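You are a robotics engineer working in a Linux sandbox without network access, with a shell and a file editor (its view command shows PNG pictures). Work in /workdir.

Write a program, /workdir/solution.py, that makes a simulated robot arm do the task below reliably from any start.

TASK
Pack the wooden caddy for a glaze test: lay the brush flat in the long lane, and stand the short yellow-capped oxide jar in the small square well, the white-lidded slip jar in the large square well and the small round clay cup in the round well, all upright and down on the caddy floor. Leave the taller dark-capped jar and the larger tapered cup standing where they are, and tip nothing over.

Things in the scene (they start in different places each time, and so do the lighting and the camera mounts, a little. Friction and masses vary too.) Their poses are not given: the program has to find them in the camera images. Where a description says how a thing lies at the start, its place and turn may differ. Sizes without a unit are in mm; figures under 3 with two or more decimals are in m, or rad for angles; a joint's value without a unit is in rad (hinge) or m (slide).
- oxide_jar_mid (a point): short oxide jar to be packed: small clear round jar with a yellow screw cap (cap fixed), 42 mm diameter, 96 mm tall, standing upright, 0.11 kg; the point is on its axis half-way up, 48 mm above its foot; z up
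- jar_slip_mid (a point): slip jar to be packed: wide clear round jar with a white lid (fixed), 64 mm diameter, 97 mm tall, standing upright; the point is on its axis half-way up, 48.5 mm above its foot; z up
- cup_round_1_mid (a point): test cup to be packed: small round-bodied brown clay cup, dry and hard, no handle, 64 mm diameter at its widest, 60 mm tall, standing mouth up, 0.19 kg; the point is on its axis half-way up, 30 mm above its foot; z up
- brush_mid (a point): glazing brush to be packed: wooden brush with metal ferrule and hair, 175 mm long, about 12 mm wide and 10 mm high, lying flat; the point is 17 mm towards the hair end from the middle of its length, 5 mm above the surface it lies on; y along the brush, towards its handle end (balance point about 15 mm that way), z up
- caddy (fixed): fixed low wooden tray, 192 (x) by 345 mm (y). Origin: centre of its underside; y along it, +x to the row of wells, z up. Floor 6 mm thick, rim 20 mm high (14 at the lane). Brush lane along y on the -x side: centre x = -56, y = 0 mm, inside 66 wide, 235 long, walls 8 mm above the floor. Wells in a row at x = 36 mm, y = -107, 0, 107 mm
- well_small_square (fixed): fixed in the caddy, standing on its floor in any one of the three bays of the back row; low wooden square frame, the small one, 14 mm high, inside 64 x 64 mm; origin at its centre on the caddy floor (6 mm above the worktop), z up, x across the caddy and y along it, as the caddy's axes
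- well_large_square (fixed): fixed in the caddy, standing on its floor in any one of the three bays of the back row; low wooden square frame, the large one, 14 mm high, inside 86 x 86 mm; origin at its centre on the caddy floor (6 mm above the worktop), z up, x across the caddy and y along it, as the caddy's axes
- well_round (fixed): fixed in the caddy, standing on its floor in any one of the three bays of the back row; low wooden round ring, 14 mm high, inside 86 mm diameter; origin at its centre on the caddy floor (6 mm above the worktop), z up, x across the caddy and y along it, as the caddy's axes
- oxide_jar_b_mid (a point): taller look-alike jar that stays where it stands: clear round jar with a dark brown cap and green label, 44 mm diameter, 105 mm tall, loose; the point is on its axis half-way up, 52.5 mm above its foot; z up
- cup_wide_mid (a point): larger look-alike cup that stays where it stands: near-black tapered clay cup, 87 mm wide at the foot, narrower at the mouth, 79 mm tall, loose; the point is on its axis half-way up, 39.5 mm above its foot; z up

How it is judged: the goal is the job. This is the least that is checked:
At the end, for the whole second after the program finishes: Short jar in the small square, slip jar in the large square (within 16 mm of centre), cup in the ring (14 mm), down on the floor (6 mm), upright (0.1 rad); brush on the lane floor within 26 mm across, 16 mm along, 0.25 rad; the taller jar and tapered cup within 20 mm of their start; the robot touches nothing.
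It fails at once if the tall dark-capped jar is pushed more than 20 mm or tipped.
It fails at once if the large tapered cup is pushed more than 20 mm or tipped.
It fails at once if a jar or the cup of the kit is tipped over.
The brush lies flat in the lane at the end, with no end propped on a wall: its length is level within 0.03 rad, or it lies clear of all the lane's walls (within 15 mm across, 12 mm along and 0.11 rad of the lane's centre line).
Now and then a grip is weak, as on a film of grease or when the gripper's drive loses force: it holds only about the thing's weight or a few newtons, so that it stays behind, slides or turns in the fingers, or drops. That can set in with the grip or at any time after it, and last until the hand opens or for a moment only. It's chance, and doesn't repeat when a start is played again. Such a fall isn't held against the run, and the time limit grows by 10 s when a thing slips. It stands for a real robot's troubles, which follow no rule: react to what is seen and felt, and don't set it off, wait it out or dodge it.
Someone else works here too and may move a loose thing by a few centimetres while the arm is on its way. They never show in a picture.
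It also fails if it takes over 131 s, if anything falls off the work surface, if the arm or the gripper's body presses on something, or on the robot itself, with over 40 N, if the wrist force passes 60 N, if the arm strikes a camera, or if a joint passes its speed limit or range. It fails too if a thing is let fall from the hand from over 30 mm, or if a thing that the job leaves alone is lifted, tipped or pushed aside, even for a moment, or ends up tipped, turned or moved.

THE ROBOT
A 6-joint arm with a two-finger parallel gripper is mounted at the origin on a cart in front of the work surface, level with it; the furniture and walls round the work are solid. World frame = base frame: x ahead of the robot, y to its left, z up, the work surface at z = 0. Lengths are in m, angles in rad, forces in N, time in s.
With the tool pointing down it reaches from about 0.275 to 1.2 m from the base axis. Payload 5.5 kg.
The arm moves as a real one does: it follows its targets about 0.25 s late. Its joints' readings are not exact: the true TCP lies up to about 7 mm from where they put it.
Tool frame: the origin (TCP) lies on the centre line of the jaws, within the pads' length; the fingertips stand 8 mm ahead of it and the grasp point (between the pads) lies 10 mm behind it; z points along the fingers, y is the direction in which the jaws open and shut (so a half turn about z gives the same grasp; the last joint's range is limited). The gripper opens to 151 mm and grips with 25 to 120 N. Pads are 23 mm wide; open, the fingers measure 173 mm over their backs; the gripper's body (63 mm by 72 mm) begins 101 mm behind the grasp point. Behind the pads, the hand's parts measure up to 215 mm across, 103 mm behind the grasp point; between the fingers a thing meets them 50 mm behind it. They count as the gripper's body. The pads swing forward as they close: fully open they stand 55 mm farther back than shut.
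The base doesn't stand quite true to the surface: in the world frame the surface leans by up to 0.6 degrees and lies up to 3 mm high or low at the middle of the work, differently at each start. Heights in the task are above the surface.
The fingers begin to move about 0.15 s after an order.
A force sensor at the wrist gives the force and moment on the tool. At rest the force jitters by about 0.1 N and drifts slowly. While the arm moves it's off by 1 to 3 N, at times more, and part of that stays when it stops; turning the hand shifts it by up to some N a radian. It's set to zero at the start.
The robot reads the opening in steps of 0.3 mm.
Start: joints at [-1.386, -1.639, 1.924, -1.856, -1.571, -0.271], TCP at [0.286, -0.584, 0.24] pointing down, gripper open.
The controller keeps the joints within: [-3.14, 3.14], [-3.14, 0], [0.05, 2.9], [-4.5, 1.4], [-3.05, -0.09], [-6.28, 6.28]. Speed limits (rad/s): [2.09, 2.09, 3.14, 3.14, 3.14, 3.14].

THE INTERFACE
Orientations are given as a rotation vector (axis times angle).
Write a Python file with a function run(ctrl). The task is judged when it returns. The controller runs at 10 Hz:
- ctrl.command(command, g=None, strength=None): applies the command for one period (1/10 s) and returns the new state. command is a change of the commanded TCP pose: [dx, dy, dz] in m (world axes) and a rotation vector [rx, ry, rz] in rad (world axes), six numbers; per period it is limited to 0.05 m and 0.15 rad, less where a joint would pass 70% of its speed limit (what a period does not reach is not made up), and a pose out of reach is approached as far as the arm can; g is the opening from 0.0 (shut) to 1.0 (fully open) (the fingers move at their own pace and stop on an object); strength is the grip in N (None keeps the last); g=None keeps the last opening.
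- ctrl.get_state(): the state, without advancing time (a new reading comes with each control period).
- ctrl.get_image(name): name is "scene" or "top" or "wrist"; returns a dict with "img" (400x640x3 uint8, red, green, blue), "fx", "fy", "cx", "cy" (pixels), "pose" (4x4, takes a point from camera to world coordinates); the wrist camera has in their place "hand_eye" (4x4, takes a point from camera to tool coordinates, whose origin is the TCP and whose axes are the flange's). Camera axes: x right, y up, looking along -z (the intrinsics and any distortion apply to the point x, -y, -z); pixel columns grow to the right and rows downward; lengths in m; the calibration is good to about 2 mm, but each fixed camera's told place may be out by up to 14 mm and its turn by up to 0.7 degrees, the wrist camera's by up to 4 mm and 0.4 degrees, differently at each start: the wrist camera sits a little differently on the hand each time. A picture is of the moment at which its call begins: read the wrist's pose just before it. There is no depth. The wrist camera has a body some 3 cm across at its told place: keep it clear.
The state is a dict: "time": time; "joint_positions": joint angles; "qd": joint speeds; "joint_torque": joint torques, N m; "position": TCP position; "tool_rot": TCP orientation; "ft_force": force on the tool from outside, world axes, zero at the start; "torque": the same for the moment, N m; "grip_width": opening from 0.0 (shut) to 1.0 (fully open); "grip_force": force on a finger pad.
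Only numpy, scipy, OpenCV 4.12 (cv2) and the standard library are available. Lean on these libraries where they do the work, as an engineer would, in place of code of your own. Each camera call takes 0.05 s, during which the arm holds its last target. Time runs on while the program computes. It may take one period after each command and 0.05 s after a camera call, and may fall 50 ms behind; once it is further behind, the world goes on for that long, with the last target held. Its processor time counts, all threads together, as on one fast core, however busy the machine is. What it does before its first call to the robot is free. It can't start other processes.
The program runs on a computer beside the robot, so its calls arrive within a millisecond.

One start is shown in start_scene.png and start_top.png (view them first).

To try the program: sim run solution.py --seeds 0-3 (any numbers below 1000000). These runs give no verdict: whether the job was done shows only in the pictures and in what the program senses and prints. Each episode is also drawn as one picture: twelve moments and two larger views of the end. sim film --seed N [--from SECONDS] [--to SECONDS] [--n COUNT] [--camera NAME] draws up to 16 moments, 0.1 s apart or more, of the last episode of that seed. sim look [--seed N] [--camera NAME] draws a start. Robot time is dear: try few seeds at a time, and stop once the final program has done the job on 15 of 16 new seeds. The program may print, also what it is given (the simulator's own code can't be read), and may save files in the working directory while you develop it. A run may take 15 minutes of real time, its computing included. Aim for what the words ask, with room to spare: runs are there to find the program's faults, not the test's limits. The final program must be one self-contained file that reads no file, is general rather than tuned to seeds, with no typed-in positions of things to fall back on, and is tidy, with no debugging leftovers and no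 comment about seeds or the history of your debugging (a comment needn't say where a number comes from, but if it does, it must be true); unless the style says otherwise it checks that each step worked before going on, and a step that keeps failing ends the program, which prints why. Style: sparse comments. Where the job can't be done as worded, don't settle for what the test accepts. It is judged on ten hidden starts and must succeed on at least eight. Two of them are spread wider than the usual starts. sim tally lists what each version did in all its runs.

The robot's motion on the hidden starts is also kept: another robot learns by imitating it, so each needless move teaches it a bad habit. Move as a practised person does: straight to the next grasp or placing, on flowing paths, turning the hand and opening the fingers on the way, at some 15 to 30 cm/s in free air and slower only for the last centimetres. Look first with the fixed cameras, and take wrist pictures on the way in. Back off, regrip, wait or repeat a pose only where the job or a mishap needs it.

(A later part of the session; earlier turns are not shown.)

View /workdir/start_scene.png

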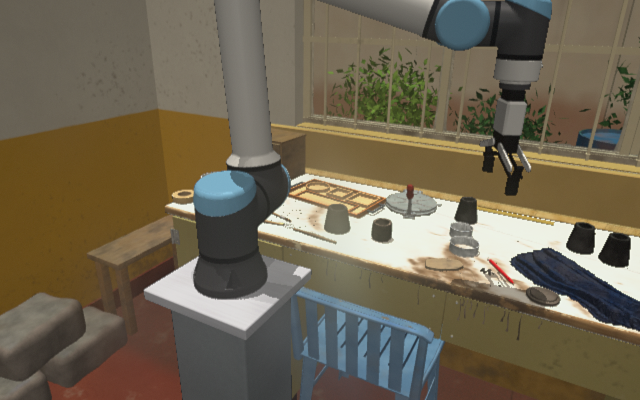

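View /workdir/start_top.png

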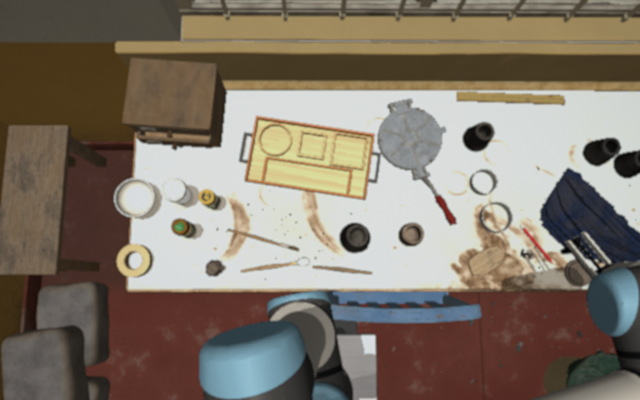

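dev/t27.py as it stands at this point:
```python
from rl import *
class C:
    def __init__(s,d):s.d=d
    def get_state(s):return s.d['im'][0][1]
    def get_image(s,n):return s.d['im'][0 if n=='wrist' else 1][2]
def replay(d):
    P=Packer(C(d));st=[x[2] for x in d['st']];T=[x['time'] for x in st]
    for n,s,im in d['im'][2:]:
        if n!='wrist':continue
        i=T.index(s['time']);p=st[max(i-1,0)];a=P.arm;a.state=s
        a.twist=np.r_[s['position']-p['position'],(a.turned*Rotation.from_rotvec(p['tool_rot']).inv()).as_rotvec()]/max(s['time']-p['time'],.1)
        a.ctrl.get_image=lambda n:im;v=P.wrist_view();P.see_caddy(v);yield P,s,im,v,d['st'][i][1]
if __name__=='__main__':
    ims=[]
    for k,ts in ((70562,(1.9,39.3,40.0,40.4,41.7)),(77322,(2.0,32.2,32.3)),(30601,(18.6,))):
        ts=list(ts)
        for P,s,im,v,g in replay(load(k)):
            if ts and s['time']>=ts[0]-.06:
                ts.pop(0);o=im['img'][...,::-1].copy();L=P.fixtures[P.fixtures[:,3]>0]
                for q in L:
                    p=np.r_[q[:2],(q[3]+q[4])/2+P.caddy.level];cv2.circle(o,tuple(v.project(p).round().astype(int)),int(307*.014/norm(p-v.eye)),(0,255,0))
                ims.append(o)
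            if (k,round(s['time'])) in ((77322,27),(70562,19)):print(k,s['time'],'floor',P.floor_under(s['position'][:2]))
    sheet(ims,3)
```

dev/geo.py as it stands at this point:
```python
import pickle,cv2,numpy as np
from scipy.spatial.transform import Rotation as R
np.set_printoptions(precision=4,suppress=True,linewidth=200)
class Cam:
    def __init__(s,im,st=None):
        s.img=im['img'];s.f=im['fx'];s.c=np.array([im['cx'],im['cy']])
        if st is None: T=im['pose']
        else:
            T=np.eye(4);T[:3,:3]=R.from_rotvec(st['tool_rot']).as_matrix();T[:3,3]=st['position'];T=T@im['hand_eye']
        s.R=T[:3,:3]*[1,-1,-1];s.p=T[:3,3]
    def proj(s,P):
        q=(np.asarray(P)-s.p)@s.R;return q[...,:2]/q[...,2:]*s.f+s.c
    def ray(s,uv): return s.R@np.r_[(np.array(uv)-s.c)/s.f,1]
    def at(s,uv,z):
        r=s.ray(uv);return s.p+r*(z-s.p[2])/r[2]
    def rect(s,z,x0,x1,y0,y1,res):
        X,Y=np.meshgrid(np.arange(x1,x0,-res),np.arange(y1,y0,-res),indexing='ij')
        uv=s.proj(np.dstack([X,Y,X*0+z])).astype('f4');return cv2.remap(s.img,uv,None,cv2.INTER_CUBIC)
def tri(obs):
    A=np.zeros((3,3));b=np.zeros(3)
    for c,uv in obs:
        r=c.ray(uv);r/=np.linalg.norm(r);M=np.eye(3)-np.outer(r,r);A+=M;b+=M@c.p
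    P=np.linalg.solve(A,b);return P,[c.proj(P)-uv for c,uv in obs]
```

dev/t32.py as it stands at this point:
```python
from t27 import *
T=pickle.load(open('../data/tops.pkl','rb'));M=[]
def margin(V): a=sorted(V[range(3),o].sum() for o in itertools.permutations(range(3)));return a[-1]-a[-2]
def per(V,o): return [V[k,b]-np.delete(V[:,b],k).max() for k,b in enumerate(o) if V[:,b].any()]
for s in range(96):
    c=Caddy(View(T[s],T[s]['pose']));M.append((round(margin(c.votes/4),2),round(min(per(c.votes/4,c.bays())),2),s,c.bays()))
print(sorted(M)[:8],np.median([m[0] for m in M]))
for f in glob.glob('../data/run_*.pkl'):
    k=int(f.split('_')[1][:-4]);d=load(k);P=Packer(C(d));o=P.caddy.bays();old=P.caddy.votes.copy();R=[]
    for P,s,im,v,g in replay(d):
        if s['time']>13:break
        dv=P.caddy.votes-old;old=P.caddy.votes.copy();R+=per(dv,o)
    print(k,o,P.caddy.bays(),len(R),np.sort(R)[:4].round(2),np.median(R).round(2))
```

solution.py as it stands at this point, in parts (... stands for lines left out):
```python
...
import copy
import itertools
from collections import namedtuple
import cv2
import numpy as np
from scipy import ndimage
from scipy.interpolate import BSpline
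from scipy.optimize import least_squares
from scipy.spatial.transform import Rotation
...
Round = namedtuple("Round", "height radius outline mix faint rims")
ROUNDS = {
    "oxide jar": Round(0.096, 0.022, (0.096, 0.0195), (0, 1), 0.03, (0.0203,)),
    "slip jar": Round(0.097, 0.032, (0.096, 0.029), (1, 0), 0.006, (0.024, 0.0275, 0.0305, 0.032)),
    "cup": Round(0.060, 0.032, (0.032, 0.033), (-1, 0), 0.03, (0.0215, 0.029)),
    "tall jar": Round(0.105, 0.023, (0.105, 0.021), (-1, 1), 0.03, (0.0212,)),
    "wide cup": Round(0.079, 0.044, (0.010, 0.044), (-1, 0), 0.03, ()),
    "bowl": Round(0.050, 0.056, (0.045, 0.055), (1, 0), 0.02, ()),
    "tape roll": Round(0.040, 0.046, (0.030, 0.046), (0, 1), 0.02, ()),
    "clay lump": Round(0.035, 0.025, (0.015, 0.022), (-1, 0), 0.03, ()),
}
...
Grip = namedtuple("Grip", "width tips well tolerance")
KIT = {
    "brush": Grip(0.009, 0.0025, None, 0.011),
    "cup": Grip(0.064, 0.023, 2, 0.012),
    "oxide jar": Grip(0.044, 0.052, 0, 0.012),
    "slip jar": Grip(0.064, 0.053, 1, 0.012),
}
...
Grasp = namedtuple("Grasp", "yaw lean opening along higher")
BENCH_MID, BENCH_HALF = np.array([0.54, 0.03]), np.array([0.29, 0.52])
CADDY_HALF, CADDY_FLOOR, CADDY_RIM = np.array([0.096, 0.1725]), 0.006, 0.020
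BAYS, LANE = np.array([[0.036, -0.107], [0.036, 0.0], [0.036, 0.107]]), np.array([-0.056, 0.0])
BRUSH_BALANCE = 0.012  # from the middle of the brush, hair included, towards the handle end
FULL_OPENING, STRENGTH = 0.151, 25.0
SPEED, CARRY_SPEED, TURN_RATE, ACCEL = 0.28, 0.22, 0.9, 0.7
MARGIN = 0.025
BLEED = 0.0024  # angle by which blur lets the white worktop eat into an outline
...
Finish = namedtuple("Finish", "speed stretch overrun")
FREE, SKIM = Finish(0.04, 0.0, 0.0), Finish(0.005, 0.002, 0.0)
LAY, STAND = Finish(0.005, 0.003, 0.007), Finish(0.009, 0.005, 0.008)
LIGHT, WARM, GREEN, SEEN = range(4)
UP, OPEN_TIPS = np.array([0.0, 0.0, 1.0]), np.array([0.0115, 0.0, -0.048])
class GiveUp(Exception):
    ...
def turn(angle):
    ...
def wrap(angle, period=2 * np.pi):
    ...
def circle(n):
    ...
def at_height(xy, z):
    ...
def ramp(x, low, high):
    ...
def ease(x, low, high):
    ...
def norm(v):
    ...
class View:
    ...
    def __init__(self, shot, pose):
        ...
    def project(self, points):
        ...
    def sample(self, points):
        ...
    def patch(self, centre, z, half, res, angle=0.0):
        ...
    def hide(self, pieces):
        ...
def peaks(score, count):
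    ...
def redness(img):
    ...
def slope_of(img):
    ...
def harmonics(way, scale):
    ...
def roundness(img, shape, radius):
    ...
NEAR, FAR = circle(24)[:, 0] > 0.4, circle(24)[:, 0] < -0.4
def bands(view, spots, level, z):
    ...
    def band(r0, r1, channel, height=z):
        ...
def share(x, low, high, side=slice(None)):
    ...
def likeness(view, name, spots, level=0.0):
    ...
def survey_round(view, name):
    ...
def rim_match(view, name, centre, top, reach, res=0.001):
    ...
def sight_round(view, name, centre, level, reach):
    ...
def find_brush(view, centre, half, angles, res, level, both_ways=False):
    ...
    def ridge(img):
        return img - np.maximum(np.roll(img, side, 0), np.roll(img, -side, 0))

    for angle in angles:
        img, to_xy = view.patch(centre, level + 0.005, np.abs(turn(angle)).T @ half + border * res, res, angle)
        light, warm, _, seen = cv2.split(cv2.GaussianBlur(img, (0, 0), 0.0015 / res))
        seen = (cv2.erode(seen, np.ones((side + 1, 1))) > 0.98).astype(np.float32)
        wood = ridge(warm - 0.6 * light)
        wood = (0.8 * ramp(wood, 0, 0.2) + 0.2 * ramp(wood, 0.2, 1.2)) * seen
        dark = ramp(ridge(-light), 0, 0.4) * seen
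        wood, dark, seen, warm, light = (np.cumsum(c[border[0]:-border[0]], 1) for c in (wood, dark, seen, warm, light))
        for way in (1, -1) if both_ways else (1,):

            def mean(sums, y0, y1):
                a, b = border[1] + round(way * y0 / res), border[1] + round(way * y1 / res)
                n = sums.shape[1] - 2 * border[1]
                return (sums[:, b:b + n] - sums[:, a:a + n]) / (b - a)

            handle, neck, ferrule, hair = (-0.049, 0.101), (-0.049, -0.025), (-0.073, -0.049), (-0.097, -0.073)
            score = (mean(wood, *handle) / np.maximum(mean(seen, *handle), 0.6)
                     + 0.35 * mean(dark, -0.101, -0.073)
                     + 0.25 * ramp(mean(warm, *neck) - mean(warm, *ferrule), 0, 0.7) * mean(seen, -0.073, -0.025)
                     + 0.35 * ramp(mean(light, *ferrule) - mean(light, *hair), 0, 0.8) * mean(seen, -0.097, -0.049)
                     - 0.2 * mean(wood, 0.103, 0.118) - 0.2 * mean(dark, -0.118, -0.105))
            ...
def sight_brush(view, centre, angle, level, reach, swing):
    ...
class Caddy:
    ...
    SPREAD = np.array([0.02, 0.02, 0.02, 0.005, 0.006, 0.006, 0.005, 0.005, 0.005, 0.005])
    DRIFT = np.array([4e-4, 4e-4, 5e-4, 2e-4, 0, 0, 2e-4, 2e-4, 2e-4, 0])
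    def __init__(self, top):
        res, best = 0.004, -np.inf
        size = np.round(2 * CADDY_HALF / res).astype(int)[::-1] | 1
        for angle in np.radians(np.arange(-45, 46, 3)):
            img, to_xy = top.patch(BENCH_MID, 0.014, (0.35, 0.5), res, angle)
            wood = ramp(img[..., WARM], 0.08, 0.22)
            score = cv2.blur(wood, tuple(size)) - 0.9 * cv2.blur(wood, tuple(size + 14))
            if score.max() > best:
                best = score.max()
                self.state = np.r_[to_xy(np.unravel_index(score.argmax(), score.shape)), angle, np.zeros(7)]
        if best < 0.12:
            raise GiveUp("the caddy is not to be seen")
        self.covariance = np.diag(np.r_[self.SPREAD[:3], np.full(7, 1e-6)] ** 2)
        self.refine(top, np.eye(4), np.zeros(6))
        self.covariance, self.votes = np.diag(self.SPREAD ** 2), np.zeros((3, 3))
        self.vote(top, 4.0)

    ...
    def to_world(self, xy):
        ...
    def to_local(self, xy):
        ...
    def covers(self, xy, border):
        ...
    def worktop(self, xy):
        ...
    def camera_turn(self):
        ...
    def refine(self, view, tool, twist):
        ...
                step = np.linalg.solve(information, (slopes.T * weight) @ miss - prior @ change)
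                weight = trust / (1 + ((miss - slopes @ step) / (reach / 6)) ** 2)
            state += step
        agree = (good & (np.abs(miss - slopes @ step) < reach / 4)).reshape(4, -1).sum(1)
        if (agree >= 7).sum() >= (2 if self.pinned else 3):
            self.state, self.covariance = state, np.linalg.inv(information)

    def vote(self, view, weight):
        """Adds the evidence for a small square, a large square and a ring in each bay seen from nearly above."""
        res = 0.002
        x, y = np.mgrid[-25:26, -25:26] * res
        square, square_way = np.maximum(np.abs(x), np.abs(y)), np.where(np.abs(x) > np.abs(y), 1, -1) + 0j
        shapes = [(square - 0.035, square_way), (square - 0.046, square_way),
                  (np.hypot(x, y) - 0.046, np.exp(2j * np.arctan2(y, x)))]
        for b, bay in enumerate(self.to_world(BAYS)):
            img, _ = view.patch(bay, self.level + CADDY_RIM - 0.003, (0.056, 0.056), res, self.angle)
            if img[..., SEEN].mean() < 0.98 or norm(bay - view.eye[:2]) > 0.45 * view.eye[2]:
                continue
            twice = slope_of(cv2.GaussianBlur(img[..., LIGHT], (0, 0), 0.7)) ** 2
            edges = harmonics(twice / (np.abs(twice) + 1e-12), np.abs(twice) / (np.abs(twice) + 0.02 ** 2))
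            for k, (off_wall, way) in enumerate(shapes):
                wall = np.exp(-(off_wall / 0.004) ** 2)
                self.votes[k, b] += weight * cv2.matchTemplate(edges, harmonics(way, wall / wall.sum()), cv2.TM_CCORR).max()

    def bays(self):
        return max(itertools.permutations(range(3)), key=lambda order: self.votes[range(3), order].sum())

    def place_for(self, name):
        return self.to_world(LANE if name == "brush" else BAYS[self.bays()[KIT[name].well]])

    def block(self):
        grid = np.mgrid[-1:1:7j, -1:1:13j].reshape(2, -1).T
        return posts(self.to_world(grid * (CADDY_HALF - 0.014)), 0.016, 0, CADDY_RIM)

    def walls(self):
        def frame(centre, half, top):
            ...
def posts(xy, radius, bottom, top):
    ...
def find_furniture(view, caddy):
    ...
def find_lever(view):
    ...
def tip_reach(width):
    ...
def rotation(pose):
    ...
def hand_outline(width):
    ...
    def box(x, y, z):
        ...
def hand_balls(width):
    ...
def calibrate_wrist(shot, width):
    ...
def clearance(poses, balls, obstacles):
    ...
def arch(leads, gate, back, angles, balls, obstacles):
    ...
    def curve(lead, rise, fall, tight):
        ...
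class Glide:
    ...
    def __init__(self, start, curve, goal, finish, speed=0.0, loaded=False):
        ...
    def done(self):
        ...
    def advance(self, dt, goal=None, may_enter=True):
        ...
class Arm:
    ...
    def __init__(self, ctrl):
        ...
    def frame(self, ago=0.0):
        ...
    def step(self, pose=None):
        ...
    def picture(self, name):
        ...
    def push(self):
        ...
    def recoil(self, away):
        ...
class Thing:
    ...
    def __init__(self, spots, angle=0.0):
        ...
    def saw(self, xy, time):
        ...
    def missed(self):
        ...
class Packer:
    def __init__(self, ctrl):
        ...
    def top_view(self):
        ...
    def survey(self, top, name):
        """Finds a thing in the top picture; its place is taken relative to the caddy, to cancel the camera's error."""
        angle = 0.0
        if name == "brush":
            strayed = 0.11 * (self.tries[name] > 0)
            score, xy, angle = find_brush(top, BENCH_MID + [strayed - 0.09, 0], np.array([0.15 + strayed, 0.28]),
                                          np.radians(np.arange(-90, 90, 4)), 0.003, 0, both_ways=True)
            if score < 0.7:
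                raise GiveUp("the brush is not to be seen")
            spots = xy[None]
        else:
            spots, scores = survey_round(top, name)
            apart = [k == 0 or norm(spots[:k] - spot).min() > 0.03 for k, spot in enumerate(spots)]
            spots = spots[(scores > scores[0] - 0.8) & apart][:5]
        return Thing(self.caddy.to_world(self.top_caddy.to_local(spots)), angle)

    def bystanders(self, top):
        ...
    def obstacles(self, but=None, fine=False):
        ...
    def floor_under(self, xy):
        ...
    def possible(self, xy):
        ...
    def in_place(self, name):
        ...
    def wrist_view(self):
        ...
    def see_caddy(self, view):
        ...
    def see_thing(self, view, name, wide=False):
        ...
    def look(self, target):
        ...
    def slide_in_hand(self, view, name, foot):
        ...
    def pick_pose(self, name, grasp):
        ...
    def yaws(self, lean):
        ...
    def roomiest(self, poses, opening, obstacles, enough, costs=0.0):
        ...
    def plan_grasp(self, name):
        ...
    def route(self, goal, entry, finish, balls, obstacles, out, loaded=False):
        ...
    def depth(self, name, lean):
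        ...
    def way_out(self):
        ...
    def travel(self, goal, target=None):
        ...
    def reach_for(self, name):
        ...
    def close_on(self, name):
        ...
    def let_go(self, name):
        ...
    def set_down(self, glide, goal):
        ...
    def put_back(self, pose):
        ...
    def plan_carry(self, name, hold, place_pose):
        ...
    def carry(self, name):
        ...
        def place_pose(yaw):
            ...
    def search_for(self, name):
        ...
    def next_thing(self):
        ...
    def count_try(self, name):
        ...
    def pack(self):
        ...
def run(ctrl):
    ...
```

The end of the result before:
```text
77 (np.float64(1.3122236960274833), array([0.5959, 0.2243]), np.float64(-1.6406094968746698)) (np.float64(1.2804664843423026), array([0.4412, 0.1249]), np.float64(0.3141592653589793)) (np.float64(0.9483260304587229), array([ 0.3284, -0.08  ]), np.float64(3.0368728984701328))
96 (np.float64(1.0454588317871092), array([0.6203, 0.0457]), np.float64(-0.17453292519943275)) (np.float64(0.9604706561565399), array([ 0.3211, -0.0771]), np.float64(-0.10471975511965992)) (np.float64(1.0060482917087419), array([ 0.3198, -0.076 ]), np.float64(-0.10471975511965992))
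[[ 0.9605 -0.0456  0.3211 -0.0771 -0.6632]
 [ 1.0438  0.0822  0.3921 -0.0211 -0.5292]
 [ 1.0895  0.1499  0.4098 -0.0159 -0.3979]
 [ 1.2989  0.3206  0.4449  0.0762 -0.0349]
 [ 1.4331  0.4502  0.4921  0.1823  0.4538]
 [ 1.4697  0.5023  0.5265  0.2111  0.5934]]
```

```bash
cd /workdir/dev; cat > t34.py <<'E'
from t27 import *
T=pickle.load(open('../data/tops.pkl','rb'));d=load(95926);T=[T[s] for s in range(96)]+[d['im'][1][2]]
ims=[]
for s in (96,77,14,26,56,0):
    t=T[s];v=View(t,t['pose']);c=Caddy(v)
    from geo import Cam
    ims.append(Cam(t).rect(.005,.28,.8,-.25,.4,.00102)[...,::-1].copy())
sheet(ims,3)
E
python t34.py
```

View /workdir/data/a.png

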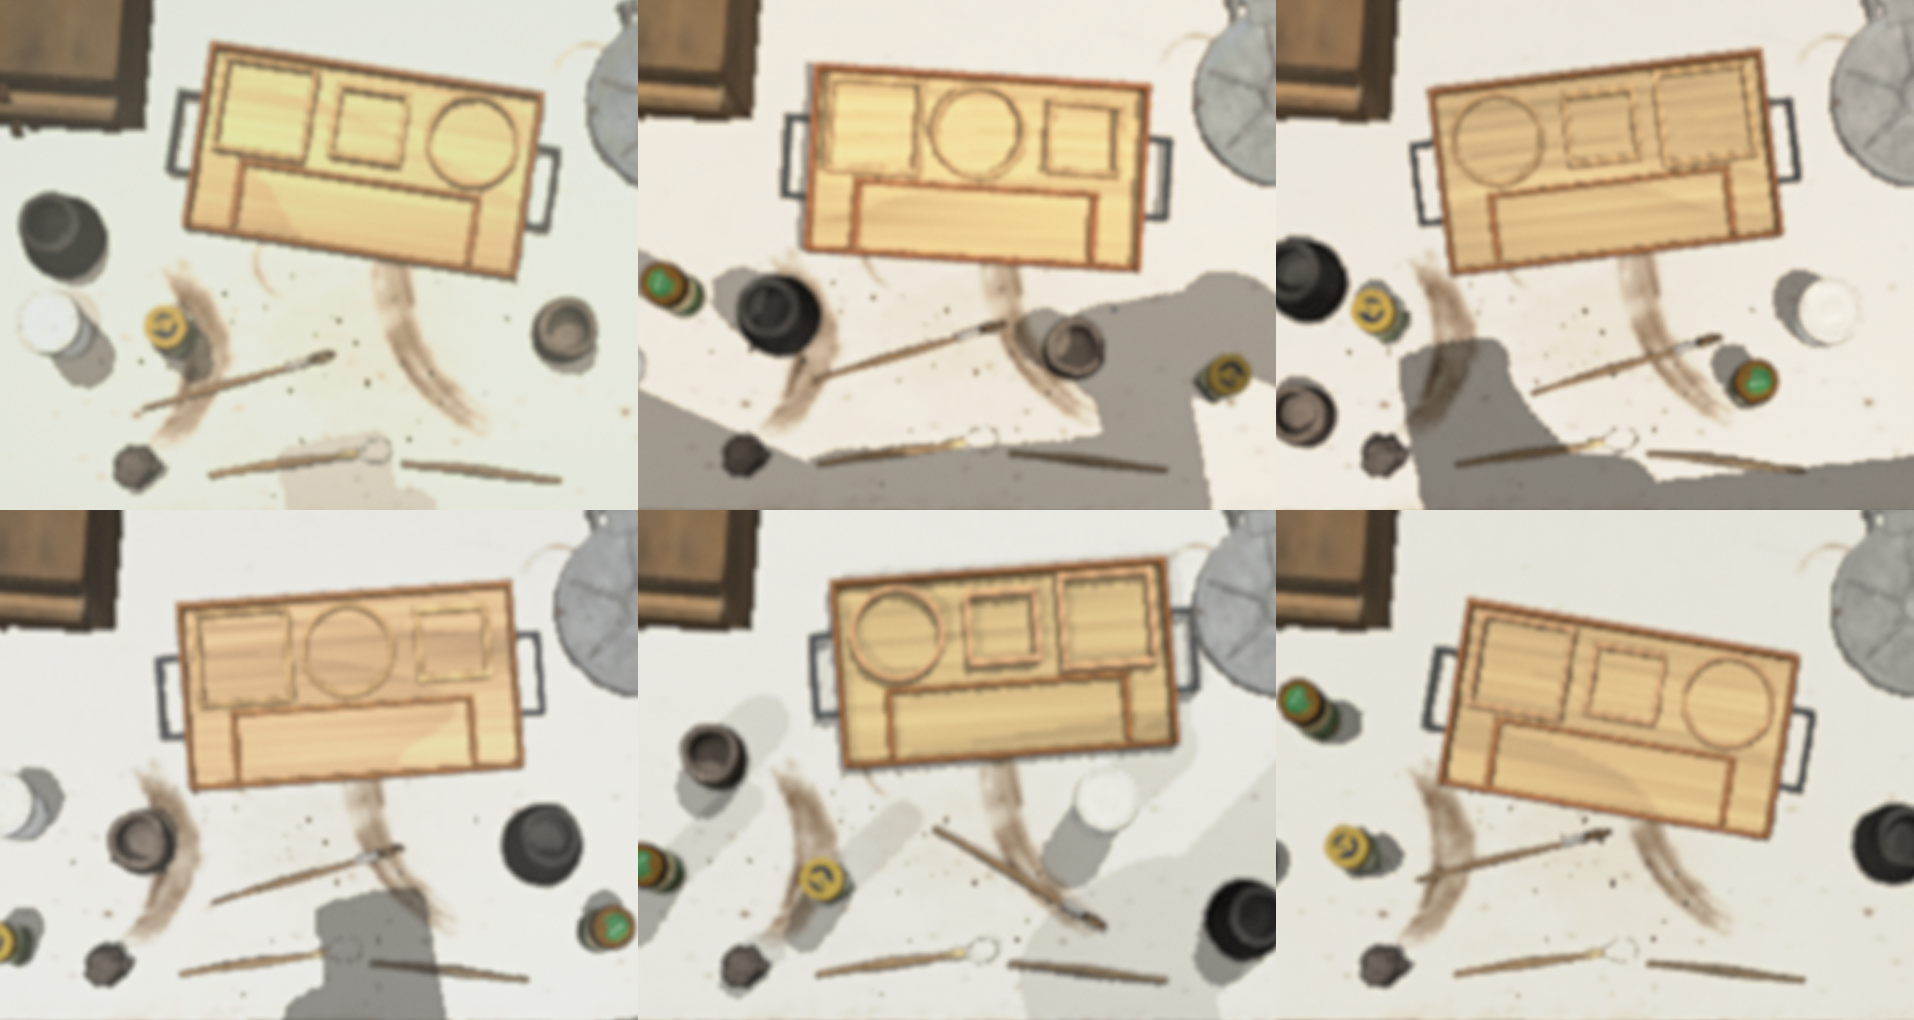

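```bash
cd /workdir/dev; cat > t35.py <<'E'
from t27 import *
T=pickle.load(open('../data/tops.pkl','rb'));T=[T[s] for s in range(96)]+[load(k)['im'][1][2] for k in (95926,77183,86584,83450)]
pickle.dump(T,open('../data/tops100.pkl','wb'))
res=.002
x, y = np.mgrid[-25:26, -25:26] * res
sq, sw = np.maximum(np.abs(x), np.abs(y)), np.where(np.abs(x) > np.abs(y), 1, -1) + 0j
shapes = [(sq - 0.035, sw), (sq - 0.046, sw),(np.hypot(x, y) - 0.046, np.exp(2j * np.arctan2(y, x)))]
PA=[]
for t in T:
    v=View(t,t['pose']);c=Caddy(v);PA.append([v.patch(b,.017,(.056,.056),res,c.angle)[0] for b in c.to_world(BAYS)])
def sc(img,blur,eps,w,h4,warm):
    sl=slope_of(cv2.GaussianBlur(img[...,:2],(0,0),.7));tw=sl[...,0]**2+warm*sl[...,1]**2
    if blur: tw=cv2.GaussianBlur(tw.real,(0,0),blur)+1j*cv2.GaussianBlur(tw.imag,(0,0),blur)
    e=harmonics(tw/(abs(tw)+1e-12),abs(tw)/(abs(tw)+eps**2))*np.float32([1,1,h4,h4]);o=[]
    for off,way in shapes:
        wall=np.exp(-(off/w)**2);o.append(cv2.matchTemplate(e,harmonics(way,wall/wall.sum()),cv2.TM_CCORR).max())
    return o
PE=list(itertools.permutations(range(3)));R={}
for p in itertools.product((0,1),(.005,.01,.02),(.003,.005),(0,.4,1),(0,1)):
    R[p]=np.array([np.array([sc(i,*p) for i in pa]).T for pa in PA])
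def tot(V,lw): return np.stack([(V[:,range(3),o]*[1,lw,1]).sum(1) for o in PE],1)
lab=sum(tot(V,.5) for V in R.values()).argmax(1);out=[]
for p,V in R.items():
    for lw in(0,.5,1):
        S=tot(V,lw);m=S[range(100),lab]-np.sort(np.where(np.arange(6)==lab[:,None],-9,S),1)[:,-1];out.append((round(float(m.min()/np.median(m)),2),np.sort(m)[[0,1,2,50]].round(2).tolist(),p,lw))
for o in sorted(out)[::-1][:12]:print(o)
ims=[]
for pa,l in zip(PA,lab):
    ims.append(np.hstack([np.clip((pa[b][...,0]-np.median(pa[b][...,0]))*300+150,0,255).astype('u1') for b in PE[l]]+[np.zeros((57,10),'u1')]))
sheet(ims,8)
E
python t35.py
```

View /workdir/data/a.png

```text
(0.17, [0.04, 0.07, 0.07, 0.27], (0, 0.02, 0.005, 0.4, 1), 0.5)
(0.09, [0.02, 0.04, 0.06, 0.25], (0, 0.01, 0.005, 0.4, 1), 0.5)
(0.06, [0.02, 0.04, 0.04, 0.27], (1, 0.01, 0.005, 0.4, 1), 0.5)
(0.06, [0.02, 0.02, 0.03, 0.27], (0, 0.02, 0.005, 0.4, 1), 1)
(0.06, [0.02, 0.02, 0.02, 0.32], (1, 0.02, 0.003, 0.4, 1), 0)
(0.05, [0.01, 0.01, 0.02, 0.24], (0, 0.01, 0.003, 0, 1), 1)
(0.04, [0.01, 0.03, 0.06, 0.24], (0, 0.02, 0.003, 0, 1), 0.5)
(0.04, [0.01, 0.02, 0.03, 0.24], (0, 0.005, 0.005, 0, 1), 0.5)
(0.03, [0.01, 0.02, 0.03, 0.26], (1, 0.01, 0.003, 0.4, 1), 0.5)
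(0.03, [0.01, 0.02, 0.02, 0.21], (1, 0.005, 0.005, 0, 1), 0.5)
(0.02, [0.0, 0.01, 0.04, 0.24], (0, 0.02, 0.003, 0, 1), 1)
(0.0, [0.0, 0.04, 0.06, 0.25], (0, 0.01, 0.005, 0, 1), 0.5)
```

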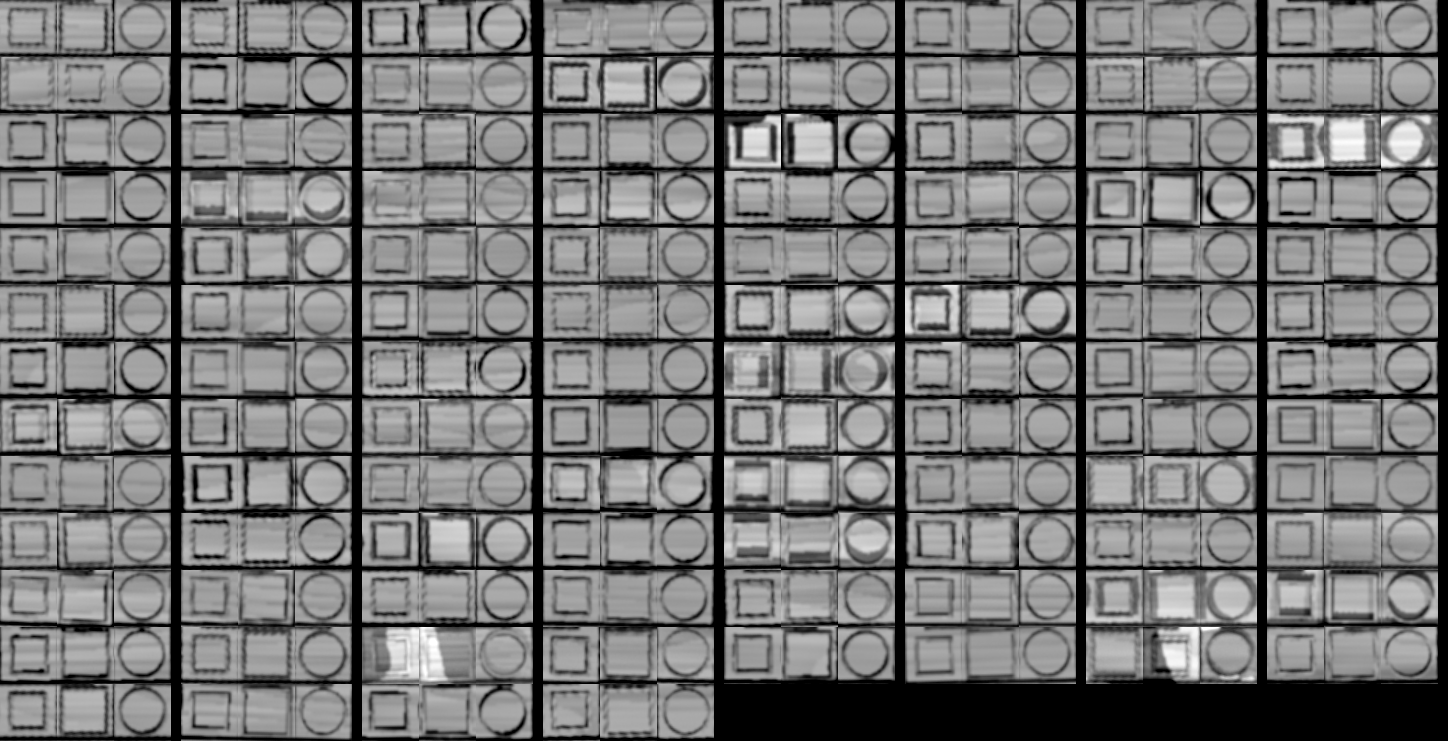

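```bash
cd /workdir/dev; cat >> t35.py <<'E'
for s in (8,70,94): o=PE[lab[s]];lab[s]=PE.index((o[1],o[0],o[2]))
WP=[]
for f in glob.glob('../data/run_*.pkl'):
    k=int(f.split('_')[1][:-4]);d=load(k)
    o={95926:(1,2,0)}.get(k)
    for P,s,im,v,g in replay(d):
        if s['time']>20:break
        c=P.caddy;o=o or c.bays()
        if s['time']>12 or not c.pinned: continue
        for b,bay in enumerate(c.to_world(BAYS)):
            img=v.patch(bay,c.level+.017,(.056,.056),res,c.angle)[0]
            if img[...,SEEN].mean()>.98: WP.append((img,o.index(b),norm(bay-v.eye[:2])/v.eye[2],k,s['time']))
pickle.dump((PA,lab,WP),open('../data/wells.pkl','wb'))
E
python t35.py >/dev/null; cat > t36.py <<'E'
from t27 import *
PA,lab,WP=pickle.load(open('../data/wells.pkl','rb'));res=.002
x, y = np.mgrid[-25:26, -25:26] * res
sq, sw = np.maximum(np.abs(x), np.abs(y)), np.where(np.abs(x) > np.abs(y), 1, -1) + 0j
shapes = [(sq - 0.034, sw), (sq - 0.045, sw),(np.hypot(x, y) - 0.045, np.exp(2j * np.arctan2(y, x)))]
def sc(img,eps,w,rel):
    sl=slope_of(cv2.GaussianBlur(img[...,:2],(0,0),.7));tw=sl[...,0]**2+sl[...,1]**2;size=np.sqrt(abs(tw))
    wt=size/(size+(eps if not rel else rel*np.percentile(size,70)))
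    e=harmonics(tw/(abs(tw)+1e-12),wt);o=[]
    for off,way in shapes:
        wall=np.exp(-(off/w)**2);wall/=wall.sum();h=harmonics(way,wall)
        o.append([cv2.matchTemplate(np.float32(wt),np.float32(wall),2),cv2.matchTemplate(e[...,:2].copy(),h[...,:2].copy(),2),cv2.matchTemplate(e[...,2:].copy(),h[...,2:].copy(),2)])
    return np.array(o)
PE=list(itertools.permutations(range(3)));out=[];ob=np.array([w[2] for w in WP]);wk=np.array([w[1] for w in WP])
for p in [(e,w,r) for w in(.003,.005) for e,r in((.01,0),(.03,0),(0,1),(0,2))]:
    R=np.array([[sc(i,*p) for i in pa] for pa in PA]);W=np.array([sc(w[0],*p) for w in WP])
    for a in ((1,0,0),(1,.3,.3),(1,.5,.2),(1,0,.5),(1,1,.5),(1,.2,.1),(2,.2,.2)):
      for cut in (0,1,2):
        V=np.einsum('sbkcij,c->skbij',R,a)[...,cut:7-cut,cut:7-cut].max((3,4))
        S=np.stack([V[:,range(3),o].sum(1) for o in PE],1);m=S[range(100),lab]-np.sort(np.where(np.arange(6)==lab[:,None],-9,S),1)[:,-1]
        U=np.einsum('skcij,c->skij',W,a)[...,cut:7-cut,cut:7-cut].max((2,3));mw=U[range(len(U)),wk]-np.where(np.arange(3)==wk[:,None],-9,U).max(1)
        out.append((round(float(m.min()/np.median(m)),2),np.sort(m)[[0,1,2,50]].round(2).tolist(),p,a,cut,[(mw[(ob>l)&(ob<l+.3)]>0).mean().round(2).item() for l in(0,.3,.6,.9)]))
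print([((ob>l)&(ob<l+.3)).sum() for l in(0,.3,.6,.9)])
for o in sorted(out)[::-1][:16]:print(o)
E
python t36.py
```

```bash
cd /workdir/dev; cat > t37.py <<'E'
from t27 import *
from multiprocessing import Pool
T=pickle.load(open('../data/tops100.pkl','rb'))
def feats(view,centre,half,angles,res=.003):
    side, border = round(0.009 / res), np.ceil(np.array([0.012, 0.12]) / res).astype(int);F=[];X=[]
    def ridge(img): return img - np.maximum(np.roll(img, side, 0), np.roll(img, -side, 0))
    for angle in angles:
        img, to_xy = view.patch(centre, 0.005, np.abs(turn(angle)).T @ half + border * res, res, angle)
        light, warm, _, seen = cv2.split(cv2.GaussianBlur(img, (0, 0), 0.0015 / res))
        seen = (cv2.erode(seen, np.ones((side + 1, 1))) > 0.98).astype(np.float32)
        wood = ridge(warm - 0.6 * light);tint=ramp(ridge(warm),0,.15)*seen
        wood = (0.8 * ramp(wood, 0, 0.2) + 0.2 * ramp(wood, 0.2, 1.2)) * seen
        dark = ramp(ridge(-light), 0, 0.4) * seen
        wood, dark, seen, warm, light,tint = (np.cumsum(c[border[0]:-border[0]], 1) for c in (wood, dark, seen, warm, light,tint))
        for way in (1, -1):
            def mean(sums, y0, y1):
                a, b = border[1] + round(way * y0 / res), border[1] + round(way * y1 / res)
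                n = sums.shape[1] - 2 * border[1]
                return (sums[:, b:b + n] - sums[:, a:a + n]) / (b - a)
            handle, neck, ferrule, hair = (-0.049, 0.101), (-0.049, -0.025), (-0.073, -0.049), (-0.097, -0.073)
            f=np.stack([mean(wood,*handle),mean(dark,-.101,-.073),ramp(mean(warm,*neck)-mean(warm,*ferrule),0,.7),ramp(mean(light,*ferrule)-mean(light,*hair),0,.8),mean(wood,.103,.118),mean(dark,-.118,-.105),
               mean(tint,*ferrule),mean(tint,*hair),ramp(np.minimum(mean(warm,*neck),mean(warm,*hair))-mean(warm,*ferrule),0,.2),ramp(np.minimum(mean(tint,*neck),mean(tint,*hair))-mean(tint,*ferrule),0,.5)],-1)
            c=np.argwhere(f[...,0]>.45);F.append(f[tuple(c.T)]);X.append(np.c_[to_xy(c+border),np.full(len(c),wrap(angle+np.pi*(way<0)))])
    return np.vstack(F),np.vstack(X)
W0=np.array([1,.35,.25,.35,-.2,-.2,0,0,0,0])
def work(s):
    v=View(T[s],T[s]['pose']);c=Caddy(v);v.hide([at_height(c.to_world(np.array([[1,1],[1,-1],[-1,1],[-1,-1]])*CADDY_HALF),.01)])
    F,X=feats(v,BENCH_MID+[-.09,0],np.array([.15,.28]),np.radians(np.arange(-90,90,4)))
    ok=(X[:,0]>.375)&(abs(X[:,2])<.9);b=np.where(ok,F@W0,-1).argmax();pos=(norm(X[:,:2]-X[b,:2])<.012)&(abs(wrap(X[:,2]-X[b,2]))<.1)
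    neg=(norm(X[:,:2]-X[b,:2])>.035)|(abs(wrap(X[:,2]-X[b,2]))>.4)
    return F[pos],F[neg],F[b],X[b]
R=Pool(4).map(work,range(100));print(R[96][2:],np.median([r[2] for r in R],0))
def m(w): return np.array([(r[0]@w).max()-(r[1]@w).max() for r in R])
print(np.sort(m(W0))[[0,1,2,3,50]])
for ex in ([0,0,0,0],[0,0,.3,0],[0,0,.5,0],[0,0,0,.3],[0,0,0,.5],[-.3,.3,0,0],[0,0,.3,.3],[-.2,0,.4,0]):
    w=W0.copy();w[6:]=ex;mm=m(w);print(ex,np.sort(mm)[[0,1,2,3,50]],np.argsort(mm)[:4],np.percentile([(r[0]@w).max() for r in R],[0,50]),np.percentile([(r[1]@w).max() for r in R],[50,100]))
E
python t37.py
```

```text
[np.int64(2), np.int64(48), np.int64(115), np.int64(109)]
(0.36, [0.11, 0.11, 0.12, 0.29], (0.03, 0.005, 0), (2, 0.2, 0.2), 0, [1.0, 0.92, 0.96, 0.84])
(0.34, [0.12, 0.16, 0.16, 0.36], (0.01, 0.005, 0), (2, 0.2, 0.2), 0, [1.0, 0.92, 0.97, 0.89])
(0.34, [0.08, 0.09, 0.1, 0.25], (0, 0.005, 1), (2, 0.2, 0.2), 0, [1.0, 0.92, 0.89, 0.75])
(0.3, [0.05, 0.06, 0.07, 0.17], (0.03, 0.005, 0), (1, 0.2, 0.1), 0, [1.0, 0.92, 0.96, 0.85])
(0.29, [0.12, 0.19, 0.2, 0.41], (0.01, 0.005, 0), (2, 0.2, 0.2), 2, [1.0, 0.92, 0.96, 0.88])
(0.28, [0.1, 0.16, 0.16, 0.37], (0.01, 0.005, 0), (2, 0.2, 0.2), 1, [1.0, 0.92, 0.96, 0.86])
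(0.28, [0.04, 0.05, 0.06, 0.14], (0, 0.005, 1), (1, 0.2, 0.1), 0, [1.0, 0.92, 0.9, 0.78])
(0.27, [0.06, 0.09, 0.09, 0.21], (0.01, 0.005, 0), (1, 0.2, 0.1), 0, [1.0, 0.92, 0.97, 0.94])
(0.24, [0.08, 0.09, 0.09, 0.33], (0.03, 0.003, 0), (2, 0.2, 0.2), 1, [1.0, 0.92, 0.9, 0.83])
(0.24, [0.06, 0.11, 0.11, 0.25], (0.01, 0.005, 0), (1, 0.2, 0.1), 2, [1.0, 0.92, 0.96, 0.9])
(0.23, [0.09, 0.09, 0.15, 0.38], (0.01, 0.003, 0), (2, 0.2, 0.2), 1, [1.0, 0.92, 0.95, 0.89])
(0.22, [0.07, 0.13, 0.15, 0.31], (0.03, 0.005, 0), (2, 0.2, 0.2), 1, [1.0, 0.92, 0.96, 0.82])
(0.21, [0.07, 0.13, 0.19, 0.35], (0.03, 0.005, 0), (2, 0.2, 0.2), 2, [1.0, 0.92, 0.96, 0.83])
(0.21, [0.07, 0.08, 0.1, 0.35], (0.01, 0.003, 0), (2, 0.2, 0.2), 0, [1.0, 0.92, 0.93, 0.9])
(0.21, [0.05, 0.08, 0.09, 0.22], (0.01, 0.005, 0), (1, 0.2, 0.1), 1, [1.0, 0.92, 0.96, 0.88])
(0.2, [0.04, 0.05, 0.05, 0.19], (0.03, 0.003, 0), (1, 0.2, 0.1), 1, [1.0, 0.92, 0.9, 0.83])
```

```text
(array([0.569 , 0.6917, 0.191 , 0.2882, 0.    , 0.    , 0.1794, 0.4992, 0.4938, 0.6396]), array([0.413 , 0.1537, 0.2443])) [0.7885 0.9336 0.246  0.4875 0.0681 0.0132 0.0763 0.7471 0.6736 1.    ]
[-0.0008  0.0284  0.0677  0.0786  0.2681]
[0, 0, 0, 0] [-0.0008  0.0284  0.0677  0.0786  0.2681] [96 71 86 34] [0.9597 1.2998] [1.0266 1.1929]
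[0, 0, 0.3, 0] [0.0861 0.1287 0.1457 0.1473 0.4419] [86 89 71 96] [1.1078 1.5183] [1.0531 1.2848]
[0, 0, 0.5, 0] [0.0981 0.1314 0.142  0.1475 0.5442] [86 31 35 39] [1.1974 1.6604] [1.1042 1.4654]
[0, 0, 0, 0.3] [0.1429 0.1811 0.1888 0.2233 0.4998] [96 86 35 70] [1.1516 1.5655] [1.0527 1.2098]
[0, 0, 0, 0.5] [0.1573 0.1964 0.2059 0.2121 0.5874] [96 35 54 34] [1.2236 1.7548] [1.155  1.3816]
[-0.3, 0.3, 0, 0] [0.0045 0.0183 0.0541 0.082  0.3474] [96 86 71 89] [1.0556 1.4677] [1.1204 1.2846]
[0, 0, 0.3, 0.3] [0.181  0.1841 0.1995 0.2461 0.6446] [70 35 86 54] [1.2997 1.769 ] [1.1379 1.392 ]
[-0.2, 0, 0.4, 0] [0.0409 0.0896 0.094  0.1384 0.4845] [39 64 86 70] [1.1213 1.5707] [1.0456 1.3751]
```

```bash
cd /workdir && python - <<'E'
s=open('solution.py').read()
def rep(a,b):
    global s
    assert s.count(a)==1,(s.count(a),a)
    s=s.replace(a,b)
i=s.index('    def vote(self');j=s.index('    def bays(self')
s=s[:i]+'''    def vote(self, view, weight):
        """Adds the evidence for a small square, a large square and a ring in each bay that is in plain view."""
        res = 0.002
        x, y = np.mgrid[-25:26, -25:26] * res
        square, square_way = np.maximum(np.abs(x), np.abs(y)), np.where(np.abs(x) > np.abs(y), 1, -1) + 0j
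        shapes = [(square - 0.034, square_way), (square - 0.045, square_way),
                  (np.hypot(x, y) - 0.045, np.exp(2j * np.arctan2(y, x)))]
        for b, bay in enumerate(self.to_world(BAYS)):
            img, _ = view.patch(bay, self.level + CADDY_RIM - 0.003, (0.056, 0.056), res, self.angle)
            if img[..., SEEN].mean() < 0.98 or norm(bay - view.eye[:2]) > 0.9 * view.eye[2]:
                continue
            twice = (slope_of(cv2.GaussianBlur(img[..., :2], (0, 0), 0.7)) ** 2).sum(2)
            size = np.sqrt(np.abs(twice)) + 1e-9
            strength = np.float32(size / (size + 0.01))
            edges = harmonics(twice / size ** 2, strength)
            for k, (off_wall, way) in enumerate(shapes):
                wall = np.float32(np.exp(-(off_wall / 0.005) ** 2))
                fit = (cv2.matchTemplate(strength, wall, cv2.TM_CCORR)
                       + 0.1 * cv2.matchTemplate(edges, harmonics(way, wall), cv2.TM_CCORR))
                self.votes[k, b] += weight * fit.max() / wall.sum()

'''+s[j:]
rep("self.vote(top, 4.0)","self.vote(top, 8.0)")
rep('''        wood, dark, seen, warm, light = (np.cumsum(c[border[0]:-border[0]], 1) for c in (wood, dark, seen, warm, light))
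''','''        tint = ramp(ridge(warm), 0, 0.15) * seen
        wood, dark, tint, seen, warm, light = (np.cumsum(c[border[0]:-border[0]], 1)
                                               for c in (wood, dark, tint, seen, warm, light))
''')
rep('''            score = (mean(wood, *handle) / np.maximum(mean(seen, *handle), 0.6)
                     + 0.35 * mean(dark, -0.101, -0.073)
                     + 0.25 * ramp(mean(warm, *neck) - mean(warm, *ferrule), 0, 0.7) * mean(seen, -0.073, -0.025)
                     + 0.35 * ramp(mean(light, *ferrule) - mean(light, *hair), 0, 0.8) * mean(seen, -0.097, -0.049)
''','''            grey, bare = (np.minimum(mean(c, *neck), mean(c, *hair)) - mean(c, *ferrule) for c in (warm, tint))
            metal = (0.35 * ramp(grey, 0, 0.25) + 0.3 * ramp(bare, 0, 0.5)
                     + 0.35 * ramp(mean(light, *ferrule) - mean(light, *hair), 0, 0.8))
            score = (mean(wood, *handle) / np.maximum(mean(seen, *handle), 0.6)
                     + 0.35 * mean(dark, -0.101, -0.073) + metal * mean(seen, -0.097, -0.025)
''')
rep('''            strayed = 0.11 * (self.tries[name] > 0)
''','''            strayed = 0.11 * (self.tries[name] > 0)
            if not strayed:
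                top = copy.deepcopy(top)
                top.hide([at_height(self.top_caddy.to_world(np.sign(circle(8)[1::2]) * CADDY_HALF), 0.01)])
''')
open('solution.py','w').write(s)
E
cd dev; cat > t38.py <<'E'
from t27 import *
import solution as S,time
from multiprocessing import Pool
T=pickle.load(open('../data/tops100.pkl','rb'));PA,lab,WP=pickle.load(open('../data/wells.pkl','rb'));PE=list(itertools.permutations(range(3)))
def top(s):
    v=View(T[s],T[s]['pose']);c=Caddy(v);v.hide([at_height(c.to_world(np.sign(circle(8)[1::2])*CADDY_HALF),.01)])
    b=find_brush(v,BENCH_MID+[-.09,0],np.array([.15,.28]),np.radians(np.arange(-90,90,4)),.003,0,True)
    t2=find_brush(v,np.array([.335,.04]),np.array([.015,.12]),np.radians(np.arange(-10,15,4)),.003,0,True)
    return b[0],b[0]-t2[0],*b[1],b[2],c.bays()==PE[lab[s]]
R=np.array(Pool(4).map(top,range(100)),float);print(np.percentile(R,[0,2,5,50,95,100],axis=0))
f=S.find_brush;last=[]
def g(*a,**k): r=f(*a,**k);last.append(r);return r
S.find_brush=g
def wr(k):
    d=load(k);ev={round(e[0],2):e for e in d['ev'] if e[1]=='look'};out=[];neg=[]
    for P,s,im,v,_ in replay(d):
        e=ev.get(round(s['time'],2))
        if s['time']>12:break
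        if e and abs(e[2]['brush'][2]-s['time'])<.01:
            xy,a,_=e[2]['brush'];r=sight_brush(v,xy,a,P.floor_under(xy),.03,.3);out.append((round(last[-1][0],2),round(float(norm(last[-1][1]-xy)*1000),1)))
        for c,a in (((.335,.12),-.1),((.335,.12),3.04),((.325,-.06),-.1),((.325,-.06),3.04)):
            if norm(v.eye[:2]-c)<.2:
                r=sight_brush(v,np.array(c),a,P.caddy.level,.04,.3)
                if last[-1][1][0]<.365: neg.append((round(last[-1][0],2),r is not None))
    return k,P.caddy.bays(),[(float(a),b) for a,b in out],max(neg,default=None),sum(n[1] for n in neg)
for r in Pool(4).map(wr,[int(f.split('_')[1][:-4]) for f in glob.glob('../data/run_*.pkl')]):print(r)
E
python t38.py
```

```text
[[ 1.2849  0.2458  0.3864 -0.0399 -0.6632  1.    ]
 [ 1.3059  0.3089  0.3934 -0.0195 -0.5948  1.    ]
 [ 1.3365  0.3449  0.4101 -0.0139 -0.4538  1.    ]
 [ 1.6932  0.6478  0.4434  0.0797  0.      1.    ]
 [ 1.9101  0.8913  0.4919  0.1808  0.4538  1.    ]
 [ 1.973   0.953   0.5265  0.208   0.5934  1.    ]]
(24197, (2, 0, 1), [(2.07, 1.0), (2.08, 1.0), (2.07, 0.0), (2.06, 0.0), (2.07, 0.0), (2.07, 0.0), (2.08, 0.0)], (np.float64(1.47), True), 13)
(30601, (1, 2, 0), [(2.12, 1.0), (2.2, 0.0), (2.08, 0.0), (2.06, 0.0), (2.12, 1.0), (1.22, 39.0)], (np.float64(1.68), True), 12)
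(81080, (1, 0, 2), [(1.86, 1.4), (1.91, 0.0), (1.64, 0.0), (1.76, 0.0), (1.73, 0.0), (1.68, 1.0)], (np.float64(1.56), True), 11)
(38586, (1, 0, 2), [(2.13, 1.0), (2.13, 1.0), (1.88, 0.0), (1.75, 0.0), (1.85, 1.0), (2.03, 0.0)], (np.float64(1.67), True), 5)
(83450, (2, 1, 0), [(1.24, 1.4), (1.6, 1.4), (1.6, 1.0)], (np.float64(1.49), False), 10)
(48496, (1, 0, 2), [(2.15, 1.0), (1.69, 1.0)], (np.float64(1.57), True), 7)
(77183, (0, 1, 2), [(2.17, 0.0), (2.17, 0.0), (2.02, 1.0)], (np.float64(1.62), True), 12)
(61361, (0, 1, 2), [(1.78, 1.0), (1.78, 0.0)], (np.float64(1.48), True), 27)
(95926, (1, 2, 0), [], None, 0)
(77322, (1, 0, 2), [(2.19, 0.0), (2.2, 0.0), (1.68, 0.0)], (np.float64(1.71), True), 10)
(86584, (1, 0, 2), [(1.37, 0.0), (2.11, 0.0), (1.88, 0.0)], (np.float64(1.51), True), 8)
(45348, (2, 0, 1), [(1.2, 25.5), (1.89, 2.3), (1.85, 2.0), (1.83, 1.0), (1.77, 1.0), (1.78, 1.0), (1.82, 0.0), (1.84, 0.0), (1.71, 1.0), (1.96, 1.0)], (np.float64(1.39), True), 20)
(70562, (0, 2, 1), [(2.1, 0.0), (2.13, 0.0), (1.79, 1.0)], (np.float64(1.65), True), 10)
(878, (0, 2, 1), [(2.1, 0.0), (2.07, 1.0), (1.94, 0.0), (1.77, 0.0)], (np.float64(1.49), True), 14)
```

```bash
cd /workdir/dev; cat > t39.py <<'E'
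from t27 import *
import solution as S,time
from multiprocessing import Pool
f=S.find_brush;last=[]
def g(*a,**k): r=f(*a,**k);last.append(r);return r
S.find_brush=g
def wr(k):
    d=load(k);ev={round(e[0],2):e for e in d['ev'] if e[1]=='look'};out=[]
    def add(v,pos,lv):
        sc,xy,a=last[-1];out.append((pos,sc,v.patch(xy,lv+.005,(.016,.13),.001,a)[0]))
    for P,s,im,v,_ in replay(d):
        e=ev.get(round(s['time'],2))
        if s['time']>12:break
        if e and abs(e[2]['brush'][2]-s['time'])<.01:
            xy,a,_=e[2]['brush'];r=sight_brush(v,xy,a,P.floor_under(xy),.03,.3)
            if r is not None: add(v,norm(r[0]-xy)<.005,P.floor_under(xy))
        for c,a in (((.335,.12),-.1),((.335,.12),3.04),((.325,-.06),-.1),((.325,-.06),3.04)):
            if norm(v.eye[:2]-c)<.2:
                r=sight_brush(v,np.array(c),a,P.caddy.level,.04,.3)
                if r is not None and r[0][0]<.365: add(v,False,P.caddy.level)
    return out
O=sum(Pool(4).map(wr,[int(f.split('_')[1][:-4]) for f in glob.glob('../data/run_*.pkl')]),[]);pickle.dump(O,open('../data/br.pkl','wb'))
def th(o):
    p=o[2];g=np.clip(p[...,0]*130+210,0,255);g=np.dstack([np.clip(g-p[...,1]*70,0,255),g,np.clip(g+p[...,1]*70,0,255)]).astype('u1')*(p[...,3:]>.5).astype('u1')
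    return cv2.putText(g.copy(),'%.2f'%o[1],(222,10),0,.4,(0,0,255) if not o[0] else (0,160,0))
sheet([th(o) for o in O if o[0]]+[th(o) for o in sorted(O,key=lambda o:-o[1]) if not o[0]][:110],7)
E
python t39.py
```

View /workdir/data/a.png

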